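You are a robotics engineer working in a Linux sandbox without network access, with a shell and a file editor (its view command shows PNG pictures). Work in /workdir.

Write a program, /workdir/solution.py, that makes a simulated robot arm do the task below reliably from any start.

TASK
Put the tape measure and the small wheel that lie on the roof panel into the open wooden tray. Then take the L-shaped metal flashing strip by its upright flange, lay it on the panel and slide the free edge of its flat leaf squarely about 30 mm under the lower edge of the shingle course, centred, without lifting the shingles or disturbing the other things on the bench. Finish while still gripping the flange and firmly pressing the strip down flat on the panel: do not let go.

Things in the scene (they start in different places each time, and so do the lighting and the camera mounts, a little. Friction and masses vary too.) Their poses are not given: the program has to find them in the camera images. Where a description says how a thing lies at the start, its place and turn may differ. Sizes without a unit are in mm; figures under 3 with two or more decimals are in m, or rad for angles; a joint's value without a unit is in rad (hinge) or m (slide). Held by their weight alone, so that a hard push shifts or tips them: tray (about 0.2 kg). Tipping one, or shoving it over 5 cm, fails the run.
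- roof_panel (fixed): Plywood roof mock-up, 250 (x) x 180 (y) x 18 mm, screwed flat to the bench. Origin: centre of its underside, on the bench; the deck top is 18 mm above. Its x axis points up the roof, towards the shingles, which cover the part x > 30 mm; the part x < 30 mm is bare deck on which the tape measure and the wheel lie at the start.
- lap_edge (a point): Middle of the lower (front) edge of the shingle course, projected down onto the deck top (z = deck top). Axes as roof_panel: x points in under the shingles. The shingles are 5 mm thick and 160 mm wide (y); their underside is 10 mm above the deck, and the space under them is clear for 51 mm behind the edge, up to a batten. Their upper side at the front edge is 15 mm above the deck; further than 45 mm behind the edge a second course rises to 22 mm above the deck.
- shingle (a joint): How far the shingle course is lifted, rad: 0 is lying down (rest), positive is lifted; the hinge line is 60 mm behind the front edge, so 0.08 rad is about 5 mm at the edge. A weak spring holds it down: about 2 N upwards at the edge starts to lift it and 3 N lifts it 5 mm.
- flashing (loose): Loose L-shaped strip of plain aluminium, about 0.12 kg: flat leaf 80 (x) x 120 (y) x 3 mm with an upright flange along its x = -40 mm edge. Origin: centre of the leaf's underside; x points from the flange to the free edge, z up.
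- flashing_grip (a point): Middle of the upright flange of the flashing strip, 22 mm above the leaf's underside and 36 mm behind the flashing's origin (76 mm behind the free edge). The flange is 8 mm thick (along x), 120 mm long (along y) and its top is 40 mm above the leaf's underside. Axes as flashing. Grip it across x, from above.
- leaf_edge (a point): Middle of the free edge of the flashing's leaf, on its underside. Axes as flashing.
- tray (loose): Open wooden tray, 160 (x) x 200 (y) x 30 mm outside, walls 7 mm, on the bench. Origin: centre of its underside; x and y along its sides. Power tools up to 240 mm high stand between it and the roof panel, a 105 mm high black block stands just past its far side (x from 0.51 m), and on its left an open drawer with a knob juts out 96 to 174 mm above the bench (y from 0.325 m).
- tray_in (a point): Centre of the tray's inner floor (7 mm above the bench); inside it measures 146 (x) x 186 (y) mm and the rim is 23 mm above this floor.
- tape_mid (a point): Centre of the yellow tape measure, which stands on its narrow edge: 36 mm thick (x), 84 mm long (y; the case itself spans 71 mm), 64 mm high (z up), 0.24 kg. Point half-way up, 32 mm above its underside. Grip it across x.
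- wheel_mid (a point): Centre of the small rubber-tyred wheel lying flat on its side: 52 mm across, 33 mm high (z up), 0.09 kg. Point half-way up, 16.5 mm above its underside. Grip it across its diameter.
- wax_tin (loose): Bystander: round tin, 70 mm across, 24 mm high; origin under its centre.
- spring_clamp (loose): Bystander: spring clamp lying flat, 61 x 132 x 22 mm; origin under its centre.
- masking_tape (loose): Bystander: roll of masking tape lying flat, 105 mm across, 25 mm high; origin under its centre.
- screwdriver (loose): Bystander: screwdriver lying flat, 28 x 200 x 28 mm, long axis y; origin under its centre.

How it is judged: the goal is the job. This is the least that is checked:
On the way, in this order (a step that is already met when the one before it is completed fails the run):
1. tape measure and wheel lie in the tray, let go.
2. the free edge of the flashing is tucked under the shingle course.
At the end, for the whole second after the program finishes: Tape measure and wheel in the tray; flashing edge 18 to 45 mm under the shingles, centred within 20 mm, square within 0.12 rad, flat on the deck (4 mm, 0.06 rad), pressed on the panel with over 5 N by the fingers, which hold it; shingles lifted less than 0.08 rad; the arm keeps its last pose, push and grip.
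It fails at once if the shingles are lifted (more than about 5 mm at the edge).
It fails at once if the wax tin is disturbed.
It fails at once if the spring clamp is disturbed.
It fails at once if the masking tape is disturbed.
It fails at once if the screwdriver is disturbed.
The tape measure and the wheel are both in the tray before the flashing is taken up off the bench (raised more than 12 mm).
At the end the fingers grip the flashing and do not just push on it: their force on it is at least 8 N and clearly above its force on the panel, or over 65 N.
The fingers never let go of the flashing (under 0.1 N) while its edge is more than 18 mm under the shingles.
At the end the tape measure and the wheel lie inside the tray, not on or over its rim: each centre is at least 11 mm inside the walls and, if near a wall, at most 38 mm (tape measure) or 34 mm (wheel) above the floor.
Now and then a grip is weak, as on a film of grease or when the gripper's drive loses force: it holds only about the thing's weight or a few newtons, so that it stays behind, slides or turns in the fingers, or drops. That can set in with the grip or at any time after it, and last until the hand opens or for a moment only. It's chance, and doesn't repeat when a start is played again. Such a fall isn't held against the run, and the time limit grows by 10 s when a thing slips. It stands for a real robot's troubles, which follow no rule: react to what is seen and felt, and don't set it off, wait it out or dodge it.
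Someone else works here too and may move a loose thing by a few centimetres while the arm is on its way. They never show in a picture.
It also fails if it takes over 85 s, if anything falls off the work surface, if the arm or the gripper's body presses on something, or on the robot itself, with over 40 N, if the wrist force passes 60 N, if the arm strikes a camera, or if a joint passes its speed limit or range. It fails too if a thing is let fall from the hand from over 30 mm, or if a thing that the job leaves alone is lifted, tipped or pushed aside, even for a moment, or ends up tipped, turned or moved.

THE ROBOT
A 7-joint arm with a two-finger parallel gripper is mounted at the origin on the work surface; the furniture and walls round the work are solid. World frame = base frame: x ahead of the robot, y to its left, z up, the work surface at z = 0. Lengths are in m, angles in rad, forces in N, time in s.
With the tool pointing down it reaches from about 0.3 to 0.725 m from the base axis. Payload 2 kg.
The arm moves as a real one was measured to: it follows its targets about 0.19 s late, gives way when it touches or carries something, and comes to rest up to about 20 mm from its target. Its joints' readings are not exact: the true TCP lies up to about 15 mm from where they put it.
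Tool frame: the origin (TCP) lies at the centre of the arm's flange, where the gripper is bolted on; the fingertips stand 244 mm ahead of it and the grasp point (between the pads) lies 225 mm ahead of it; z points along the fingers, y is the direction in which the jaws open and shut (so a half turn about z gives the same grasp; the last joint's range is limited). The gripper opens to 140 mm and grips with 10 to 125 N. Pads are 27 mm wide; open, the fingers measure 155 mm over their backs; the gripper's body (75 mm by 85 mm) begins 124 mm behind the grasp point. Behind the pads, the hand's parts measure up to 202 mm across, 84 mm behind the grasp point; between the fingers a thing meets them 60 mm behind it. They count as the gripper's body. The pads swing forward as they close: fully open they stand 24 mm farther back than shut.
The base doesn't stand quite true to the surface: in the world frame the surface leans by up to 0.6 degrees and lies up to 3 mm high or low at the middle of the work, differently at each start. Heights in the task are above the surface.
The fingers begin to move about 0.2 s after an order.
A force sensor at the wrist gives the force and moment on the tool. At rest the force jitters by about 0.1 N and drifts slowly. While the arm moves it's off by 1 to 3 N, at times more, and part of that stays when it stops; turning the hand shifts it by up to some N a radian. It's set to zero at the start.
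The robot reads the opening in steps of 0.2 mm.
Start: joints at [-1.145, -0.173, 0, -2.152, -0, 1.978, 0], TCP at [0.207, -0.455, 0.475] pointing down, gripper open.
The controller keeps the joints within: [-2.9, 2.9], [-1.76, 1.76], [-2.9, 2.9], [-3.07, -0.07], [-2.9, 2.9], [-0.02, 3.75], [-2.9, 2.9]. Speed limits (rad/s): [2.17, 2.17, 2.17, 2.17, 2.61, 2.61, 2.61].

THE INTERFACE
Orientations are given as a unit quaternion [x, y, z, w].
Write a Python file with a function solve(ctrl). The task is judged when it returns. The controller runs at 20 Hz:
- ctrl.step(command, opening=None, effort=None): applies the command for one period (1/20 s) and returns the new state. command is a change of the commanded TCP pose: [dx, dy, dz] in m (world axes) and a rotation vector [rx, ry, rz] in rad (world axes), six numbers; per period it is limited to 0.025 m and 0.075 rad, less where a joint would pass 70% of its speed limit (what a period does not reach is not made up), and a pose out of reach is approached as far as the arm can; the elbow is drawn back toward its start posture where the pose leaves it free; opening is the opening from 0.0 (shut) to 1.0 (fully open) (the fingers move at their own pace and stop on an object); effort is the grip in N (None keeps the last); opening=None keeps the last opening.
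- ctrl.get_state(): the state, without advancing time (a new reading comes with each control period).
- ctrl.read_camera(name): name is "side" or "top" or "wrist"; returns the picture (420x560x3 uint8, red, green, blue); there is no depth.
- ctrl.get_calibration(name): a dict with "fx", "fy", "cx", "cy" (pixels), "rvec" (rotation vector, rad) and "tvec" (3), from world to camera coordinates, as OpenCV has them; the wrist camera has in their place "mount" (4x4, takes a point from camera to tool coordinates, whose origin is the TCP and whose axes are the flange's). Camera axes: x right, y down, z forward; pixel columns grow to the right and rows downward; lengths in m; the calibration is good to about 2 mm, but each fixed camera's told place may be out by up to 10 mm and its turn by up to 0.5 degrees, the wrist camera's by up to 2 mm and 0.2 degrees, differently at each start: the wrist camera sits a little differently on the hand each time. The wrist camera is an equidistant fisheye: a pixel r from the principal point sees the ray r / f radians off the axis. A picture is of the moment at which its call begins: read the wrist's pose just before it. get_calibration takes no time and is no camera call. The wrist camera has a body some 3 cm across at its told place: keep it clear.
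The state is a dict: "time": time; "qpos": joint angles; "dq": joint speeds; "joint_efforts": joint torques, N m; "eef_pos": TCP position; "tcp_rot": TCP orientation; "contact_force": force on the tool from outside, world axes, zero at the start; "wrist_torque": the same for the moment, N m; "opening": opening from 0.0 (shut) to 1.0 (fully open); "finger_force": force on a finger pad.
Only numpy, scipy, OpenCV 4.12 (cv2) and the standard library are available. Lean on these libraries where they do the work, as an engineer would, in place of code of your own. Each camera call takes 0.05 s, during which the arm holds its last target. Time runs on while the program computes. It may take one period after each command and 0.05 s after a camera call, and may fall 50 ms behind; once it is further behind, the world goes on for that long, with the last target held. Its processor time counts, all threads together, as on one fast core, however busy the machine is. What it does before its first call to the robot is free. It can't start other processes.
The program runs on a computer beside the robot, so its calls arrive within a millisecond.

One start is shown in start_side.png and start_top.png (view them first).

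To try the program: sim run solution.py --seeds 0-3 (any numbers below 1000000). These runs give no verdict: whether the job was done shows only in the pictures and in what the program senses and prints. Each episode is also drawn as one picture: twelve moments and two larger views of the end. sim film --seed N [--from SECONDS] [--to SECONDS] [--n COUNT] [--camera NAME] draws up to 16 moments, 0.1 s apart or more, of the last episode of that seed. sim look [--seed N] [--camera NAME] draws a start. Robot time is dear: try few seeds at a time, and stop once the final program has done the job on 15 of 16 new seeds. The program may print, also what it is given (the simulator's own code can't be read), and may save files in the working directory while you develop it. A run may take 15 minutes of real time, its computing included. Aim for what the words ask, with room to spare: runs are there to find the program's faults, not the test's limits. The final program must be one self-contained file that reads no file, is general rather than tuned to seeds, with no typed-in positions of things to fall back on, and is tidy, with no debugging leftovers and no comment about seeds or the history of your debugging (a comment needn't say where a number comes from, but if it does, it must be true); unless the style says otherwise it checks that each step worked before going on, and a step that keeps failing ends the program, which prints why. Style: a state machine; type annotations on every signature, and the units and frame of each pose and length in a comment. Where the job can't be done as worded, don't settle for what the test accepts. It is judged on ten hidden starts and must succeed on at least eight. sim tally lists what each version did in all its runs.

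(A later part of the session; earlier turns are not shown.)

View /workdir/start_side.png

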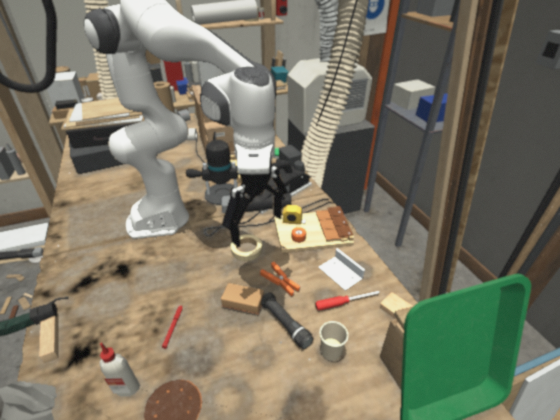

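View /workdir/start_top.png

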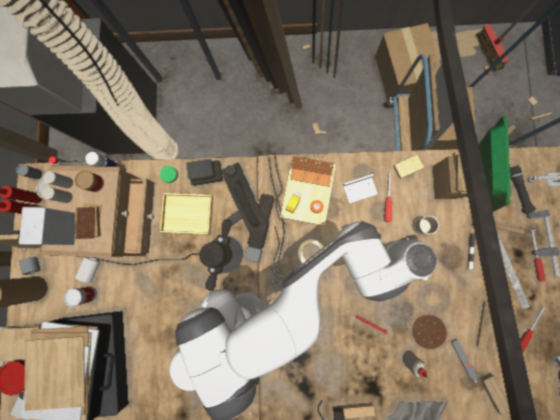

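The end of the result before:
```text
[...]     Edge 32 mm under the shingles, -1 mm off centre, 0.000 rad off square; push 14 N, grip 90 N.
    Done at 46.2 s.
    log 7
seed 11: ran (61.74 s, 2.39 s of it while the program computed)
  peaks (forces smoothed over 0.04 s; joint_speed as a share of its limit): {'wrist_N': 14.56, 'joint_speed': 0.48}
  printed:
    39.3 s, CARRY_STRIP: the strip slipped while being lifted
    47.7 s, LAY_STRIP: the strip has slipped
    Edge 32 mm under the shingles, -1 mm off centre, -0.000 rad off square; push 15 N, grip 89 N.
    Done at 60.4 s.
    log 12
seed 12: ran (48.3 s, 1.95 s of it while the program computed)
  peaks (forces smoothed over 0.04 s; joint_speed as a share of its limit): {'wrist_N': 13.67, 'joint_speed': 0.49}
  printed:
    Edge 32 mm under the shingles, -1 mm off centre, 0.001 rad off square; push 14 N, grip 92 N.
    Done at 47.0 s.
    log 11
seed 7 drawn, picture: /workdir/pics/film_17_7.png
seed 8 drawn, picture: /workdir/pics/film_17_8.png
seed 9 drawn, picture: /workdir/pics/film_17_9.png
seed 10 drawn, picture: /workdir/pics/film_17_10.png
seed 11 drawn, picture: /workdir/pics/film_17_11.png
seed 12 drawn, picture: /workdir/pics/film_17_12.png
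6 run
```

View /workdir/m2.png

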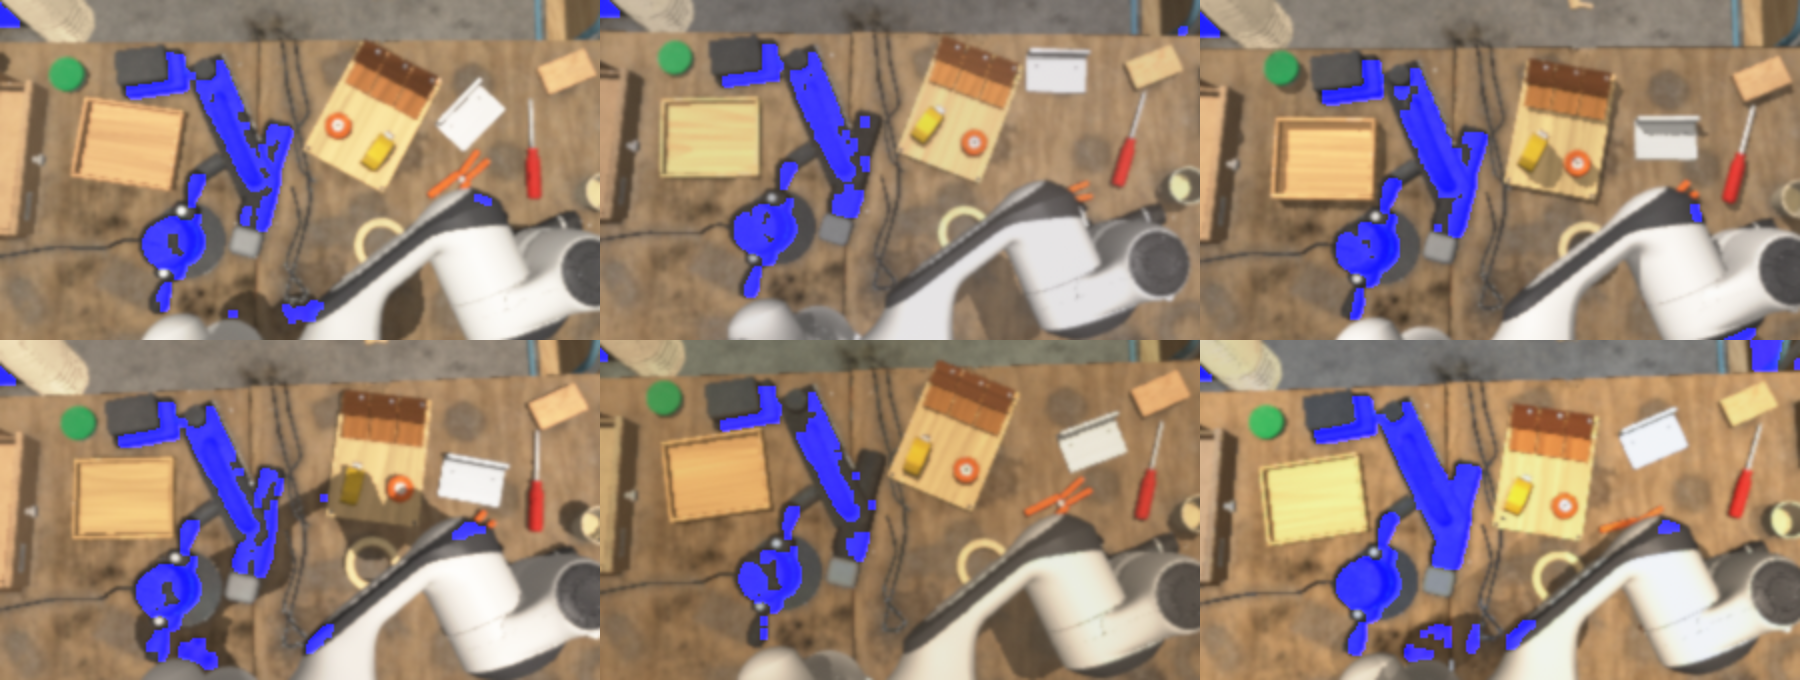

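```bash
cd /workdir; for k in 10 12; do sed -n '/== grasp_strip/,$p' data/r_$k.txt| cut -c1-150|head -70; echo; done; grep -h set_down data/r_{7,8,9,11}.txt; python3 - <<'E'
import cv2,numpy as np
ims=[]
for k in (0,6,11,14,17,8):
    im=cv2.imread(f'/workdir/data/top{k}.png'); g=im.max(2); m=cv2.morphologyEx(np.uint8((g<.7*np.percentile(g,70))&(im[...,2]<1.45*im[...,0])),cv2.MORPH_OPEN,np.ones((4,4))); im[m>0,0]=255; ims.append(cv2.resize(im[135:305,130:430],None,fx=2,fy=2))
a=np.vstack([np.hstack(ims[:3]),np.hstack(ims[3:])])
e=[cv2.imread(f'/workdir/pics/film_17_{s}.png')[675:] for s in range(7,13)]
e=[np.hstack([x[120:330,120:420],x[150:360,730:1030]]) for x in e]
cv2.imwrite('/workdir/m2.png',np.vstack([a,np.hstack(e[:3]),np.hstack(e[3:])]))
E
```

View /workdir/m2.png

```text
34.43 == grasp_strip 
35.93 look 16 here [ 542.1 -451.5   91.7] [-79.7  -0.8   0.9] err [ 0.1  2.7 -0.4] F [ 1.6 -0.8  2.9] gap 44.0 ff 0
36.00     strip [ 507.1 -459.3    5.5] -169.7 n[ 0. -0.] q0.84 s0.94
36.00     strip [ 507.  -459.4    5.5] -169.9 n[0.9 0.7] q0.85 s0.93
36.00     strip [ 507.1 -459.3    5.5] 10.2 n[0.9 0.7] q0.53 s0.79
36.00     strip [ 507.3 -459.1    9. ] -169.9 n[0.9 0.7] q0.93 s0.93
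37.40    descend -> False z 36.6 goal 36.4 F [ 0.4 -0.3  0.1]
38.20    grip -> True
38.25 look 17 here [ 544.2 -452.9   36.7] [-79.9  -0.7   0.8] err [ 1.  -0.4  0.3] F [ 0.  -0.   1.9] gap 4.8 ff 89
38.25     strip [ 508.3 -458.4    8.9] -170.2 n[0.8 0.8] q0.80 s0.58
38.25 == carry_strip 
38.80 look 18 here [ 547.1 -455.8   47.9] [-79.9  -1.3   0.2] err [  3.8  -3.3 -10.5] F [ 0.3 -0.6 -1.8] gap 4.8 ff 89
38.80     strip [ 511.5 -461.5   20. ] -170.1 n[0.1 1.9] q0.80 s0.58
38.80    slipped -> False
42.55 == lay_strip 
43.25 look 19 here [ 387.9 -259.7   81.6] [78.2 -0.7  1.2] err [-1.5  1.6 -0.1] F [-1.1  0.9 -1.8] gap 7.3 ff 18
43.25     strip [ 422.1 -268.    52.2] -11.6 n[ 0.9 -0.9] q0.86 s0.56
43.25    slipped -> True
43.25 !! the strip has slipped
43.25 == regrip_strip 
45.05    set_down -> True z 46.3 goal 53.7 F [-3.9  1.8  7.2]
45.60 == grasp_strip 
47.05 look 20 here [ 387.  -262.5  101. ] [77.9 -0.6  1.9] err [-4.5  2.5  0.1] F [-1.5  0.9 -0.2] gap 44.0 ff 0
47.11     strip [ 434.9 -275.6   23.5] -11.0 n[-0.  0.] q0.93 s0.94
47.11     strip [ 434.9 -275.6   23.5] -11.2 n[0.9 0.7] q0.91 s0.95
47.11     strip [ 434.5 -275.5   23.5] 168.6 n[0.9 0.7] q0.84 s0.80
47.11     strip [ 434.9 -275.6   23.6] -11.2 n[0.9 0.7] q0.91 s0.95
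48.36    descend -> False z 51.2 goal 52.1 F [ 0.1  0.1 -0.2]
49.51    grip -> True
49.56 look 21 here [ 401.1 -268.1   51.4] [78.8 -0.6  0.8] err [ 1.1  0.2 -0.6] F [-0.2  0.1 -1. ] gap 4.8 ff 88
49.56     strip [ 436.4 -273.9   24.2] -11.1 n[0.8 0.5] q0.86 s0.54
49.56 == carry_strip 
50.11 look 22 here [ 402.5 -269.5   67.5] [78.8 -1.1  0.2] err [ 2.5 -1.3 -6.5] F [ 0.  -0.1 -1.2] gap 4.8 ff 88
50.11     strip [ 438.  -275.9   41.2] -11.3 n[0.3 1.9] q0.85 s0.55
50.11    slipped -> False
50.51 == lay_strip 
50.91 look 23 here [ 391.3 -264.5   80.4] [78.6 -0.5  1.4] err [ 2.7 -0.8  0.3] F [ 0.1  0.  -1.3] gap 4.8 ff 88
50.91     strip [ 426.3 -270.7   52.7] -11.4 n[1.4 0.9] q0.87 s0.54
50.91    slipped -> False
50.91     panel [ 456.2 -275.     7.5] -11.7 n[1.2 0.8] q0.84 s0.71
50.91    measure_strip -> (array([-21. ,  -2.1,  26.6]), 'yaw 0.3', array([ 0.2, -0.4]))
52.36    set_down -> True z 51.5 goal 54.4 F [-1.6  0.4  6.9]
52.76 == tuck_strip 
52.81 look 24 here [ 393.5 -263.2   51.7] [78.4 -1.   1.5] err [ 1.3 -0.7 -1.5] F [-1.2  0.4  4.6] gap 4.8 ff 89
52.81     strip [ 428.7 -269.4   24.4] -11.6 n[1.5 1.6] q0.83 s0.55
52.81    slipped -> False
52.81     panel [ 456.7 -274.2    7.6] -11.7 n[1.4 0.9] q0.85 s0.69
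52.81    measure_strip -> (array([-18.9,  -1.3,  -2.2]), 'yaw 0.1', array([0.1, 0. ]))
54.96 look 25 here [ 442.6 -272.1   52.6] [78.3 -0.8  2.1] err [ 0.5 -0.4  3.7] F [-1.6 -0.1  5.5] gap 4.8 ff 89
54.96     strip [ 477.4 -278.4   25.2] -11.7 n[2.3 2. ] q0.75 s0.38
54.96    slipped -> False
54.96     panel [ 456.9 -274.2    6.1] -11.7 n[1.3 1. ] q0.83 s0.59
54.96    measure_strip -> (array([30.4, -0.3,  0.4]), 'yaw 0.0', array([ 0.8, -0.1]))
54.96 == press_strip 
56.46 look 26 here [ 443.5 -272.8   51.3] [78.2 -1.   1.7] err [ 1.5 -1.2 17. ] F [-4.   0.7 15.3] gap 4.8 ff 89
56.46     strip [ 478.8 -279.    23.8] -11.7 n[1.8 1.6] q0.72 s0.37
56.46    slipped -> False
56.46     panel [ 456.7 -274.     5.9] -11.8 n[1.2 1. ] q0.83 s0.58
56.46    measure_strip -> (array([31.9, -1. , -0.3]), 'yaw 0.0', array([0.5, 0. ]))

33.59 == grasp_strip 
34.99 look 15 here [ 476.4 -486.5   88.9] [-90.9  -0.8   0.2] err [ 0.9  0.2 -2.4] F [-0.4 -0.8  2.8] gap 44.0 ff 0
35.06     strip [ 440.4 -484.6    3.3] 179.0 n[-0.  0.] q0.89 s0.90
35.06     strip [ 440.4 -484.7    3.3] 179.0 n[0.3 0.7] q0.89 s0.90
35.06     strip [ 440.5 -484.6    3.3] -1.0 n[0.3 0.7] q0.52 s0.80
35.06     strip [ 440.7 -484.5    6.9] 178.9 n[0.3 0.7] q0.97 s0.90
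36.46    descend -> False z 34.5 goal 34.8 F [-0.3 -0.1 -0.4]
37.26    grip -> True
37.31 look 16 here [ 477.5 -485.3   34.7] [-91.1  -0.8   0.2] err [ 0.6 -0.4 -0.1] F [-0.4  0.1  1.5] gap 4.8 ff 89
37.31     strip [ 441.7 -483.6    6.4] 178.7 n[0.2 0.8] q1.00 s0.47
37.31 == carry_strip 
38.71    set_down -> True z 29.9 goal 34.8 F [-1.2  1.1 11.2]
39.26 !! the strip slipped while being lifted
39.26 == grasp_strip 
40.31 look 17 here [ 474.8 -482.5   86.5] [-91.3  -0.7   0.4] err [-1.6  1.4  2. ] F [ 0.   0.2 -0.5] gap 44.0 ff 0
40.38     strip [ 433.2 -482.     3.3] 176.4 n[-0.  0.] q0.93 s0.88
40.38     strip [ 433.2 -482.     3.3] 176.4 n[0.3 0.7] q0.93 s0.88
40.38     strip [ 433.3 -482.     3.3] -3.5 n[0.3 0.7] q0.54 s0.76
40.38     strip [ 433.5 -481.9    6. ] 176.4 n[0.3 0.7] q0.97 s0.89
41.67    descend -> False z 33.2 goal 33.9 F [-0.4 -0.2  0.4]
42.48    grip -> True
42.52 look 18 here [ 469.9 -484.4   33.7] [-93.6  -0.8   0.2] err [ 0.4 -0.5 -0.2] F [-0.  -0.6  0.2] gap 4.8 ff 89
42.52     strip [ 434.3 -481.3    6. ] 176.2 n[0.3 0.9] q0.99 s0.47
42.52 == carry_strip 
43.08 look 19 here [ 473.4 -487.3   46.7] [-93.6  -1.4  -0.4] err [ 3.9 -3.5 -9.1] F [-0.6 -0.4 -1. ] gap 4.8 ff 89
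43.08     strip [ 438.2 -484.5   19.4] 176.3 n[-0.4  2.4] q0.99 s0.48
43.08    slipped -> False
47.08 == lay_strip 
47.77 look 20 here [ 394.7 -259.4   77.5] [78.7 -0.6  0.6] err [-1.7  2.1 -0.5] F [ 0.4  0.6 -1. ] gap 4.6 ff 89
47.77     strip [ 429.4 -266.9   45.1] -11.2 n[ 0.3 -1.1] q0.99 s0.49
47.77    slipped -> True
47.77 !! the strip has slipped
47.77 == regrip_strip 
49.27    set_down -> True z 53.6 goal 50.0 F [-0.5  2.2  6.7]
49.83 == grasp_strip 
51.27 look 21 here [ 395.6 -262.9  109.1] [78.6 -0.7  1. ] err [-4.2  2.4  0.3] F [0.4 0.7 0.6] gap 44.0 ff 0
51.34     strip [ 438.2 -275.4   21.3] -11.0 n[-0.  0.] q0.96 s0.88
51.34     strip [ 438.2 -275.3   21.3] -11.0 n[0.3 0.7] q0.96 s0.88
51.34     strip [ 438.8 -275.4   21.3] 169.3 n[0.3 0.7] q0.85 s0.76
51.34     strip [ 438.2 -275.3   21.3] -11.0 n[0.3 0.7] q0.96 s0.88
52.79    descend -> False z 48.3 goal 49.4 F [ 0.3 -0.1 -0.3]
53.59    grip -> True
53.64 look 22 here [ 404.7 -268.2   49.3] [78.9 -0.6  0.1] err [ 1.7 -0.1 -0.1] F [ 0.2 -0.3 -0.2] gap 4.8 ff 89
53.64     strip [ 440.3 -274.3   21.8] -11.0 n[0.  0.5] q1.00 s0.48
53.64 == carry_strip 
54.19 look 23 here [ 405.7 -269.3   62.3] [78.9 -0.9 -0.3] err [ 2.7 -1.2 -9.1] F [ 0.4 -0.  -1.6] gap 4.8 ff 89
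54.19     strip [ 441.4 -275.6   34.9] -11.2 n[-0.2  1.6] q1.00 s0.47
54.19    slipped -> False
54.54 == lay_strip 
54.89 look 24 here [ 398.  -264.1   76.4] [79.  -0.4  0.7] err [ 2.5 -0.5 -1.4] F [ 0.4 -0.4 -1.5] gap 4.8 ff 89
54.89     strip [ 433.2 -270.4   48.5] -10.9 n[0.7 0.9] q0.99 s0.48
54.89    slipped -> False
54.89     panel [ 462.  -272.6    4.4] -11.2 n[0.4 0.7] q0.84 s0.72
54.89    measure_strip -> (array([-18.8,  -3.5,  25.7]), 'yaw 0.2', array([ 0.3, -0.4]))
56.29    set_down -> True z 49.4 goal 51.1 F [-1.8  0.9  6.4]
56.69 == tuck_strip 
56.74 look 25 here [ 398.6 -261.4   49.6] [78.9 -1.   0.5] err [ 1.6 -0.9 -0.9] F [-1.3  0.8  4. ] gap 4.8 ff 89
56.74     strip [ 434.1 -267.7   22. ] -11.0 n[0.6 1.2] q1.00 s0.48
56.74    slipped -> False
56.74     panel [ 462.5 -271.8    4.3] -11.2 n[0.4 0.8] q0.83 s0.70
56.74    measure_strip -> (array([-18.8,  -1.7,  -0.6]), 'yaw 0.1', array([0.1, 0.1]))
58.89 look 26 here [ 447.8 -269.6   50.9] [78.8 -0.8  1.1] err [ 0.6 -0.4  4.3] F [-1.2  0.3  5.5] gap 4.8 ff 89
58.89     strip [ 483.  -275.9   23.4] -11.2 n[1.2 1.4] q0.99 s0.29
58.89    slipped -> False
58.89     panel [ 462.6 -271.8    3.1] -11.2 n[0.3 0.9] q0.86 s0.59
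58.89    measure_strip -> (array([30.6, -0.3,  1.2]), 'yaw -0.0', array([ 0.8, -0.1]))
58.89 == press_strip 
60.39 look 27 here [ 448.7 -270.4   49.6] [78.8 -1.   0.7] err [ 1.7 -1.3 17.7] F [-3.6  1.5 15.3] gap 4.8 ff 89
60.39     strip [ 484.4 -276.8   22.6] -11.3 n[0.9 1.8] q1.00 s0.28
60.39    slipped -> False

12.70    set_down -> True z 44.7 goal 44.0 F [-1.8 -0.5  7.9]
26.02    set_down -> True z 38.6 goal 34.4 F [-1.5 -0.6  5.8]
42.22    set_down -> True z 53.7 goal 55.0 F [-1.1  0.8  6. ]
12.97    set_down -> True z 47.7 goal 44.2 F [-0.7  0.   5.6]
26.60    set_down -> True z 42.4 goal 36.3 F [-0.6 -0.6  5.7]
42.51    set_down -> True z 55.1 goal 56.3 F [-1.5  0.9  6.7]
14.79    set_down -> True z 42.6 goal 45.2 F [-1.6 -0.9  7.6]
28.13    set_down -> True z 36.5 goal 33.6 F [-0.9 -0.8  6.2]
44.35    set_down -> True z 54.0 goal 55.2 F [-0.9  0.8  5.6]
13.32    set_down -> True z 43.3 goal 47.2 F [-2.4  0.1 10.5]
26.24    set_down -> True z 39.1 goal 39.4 F [-0.7 -0.5  6.1]
43.00    set_down -> True z 57.3 goal 58.7 F [-1.   0.9  6. ]
```

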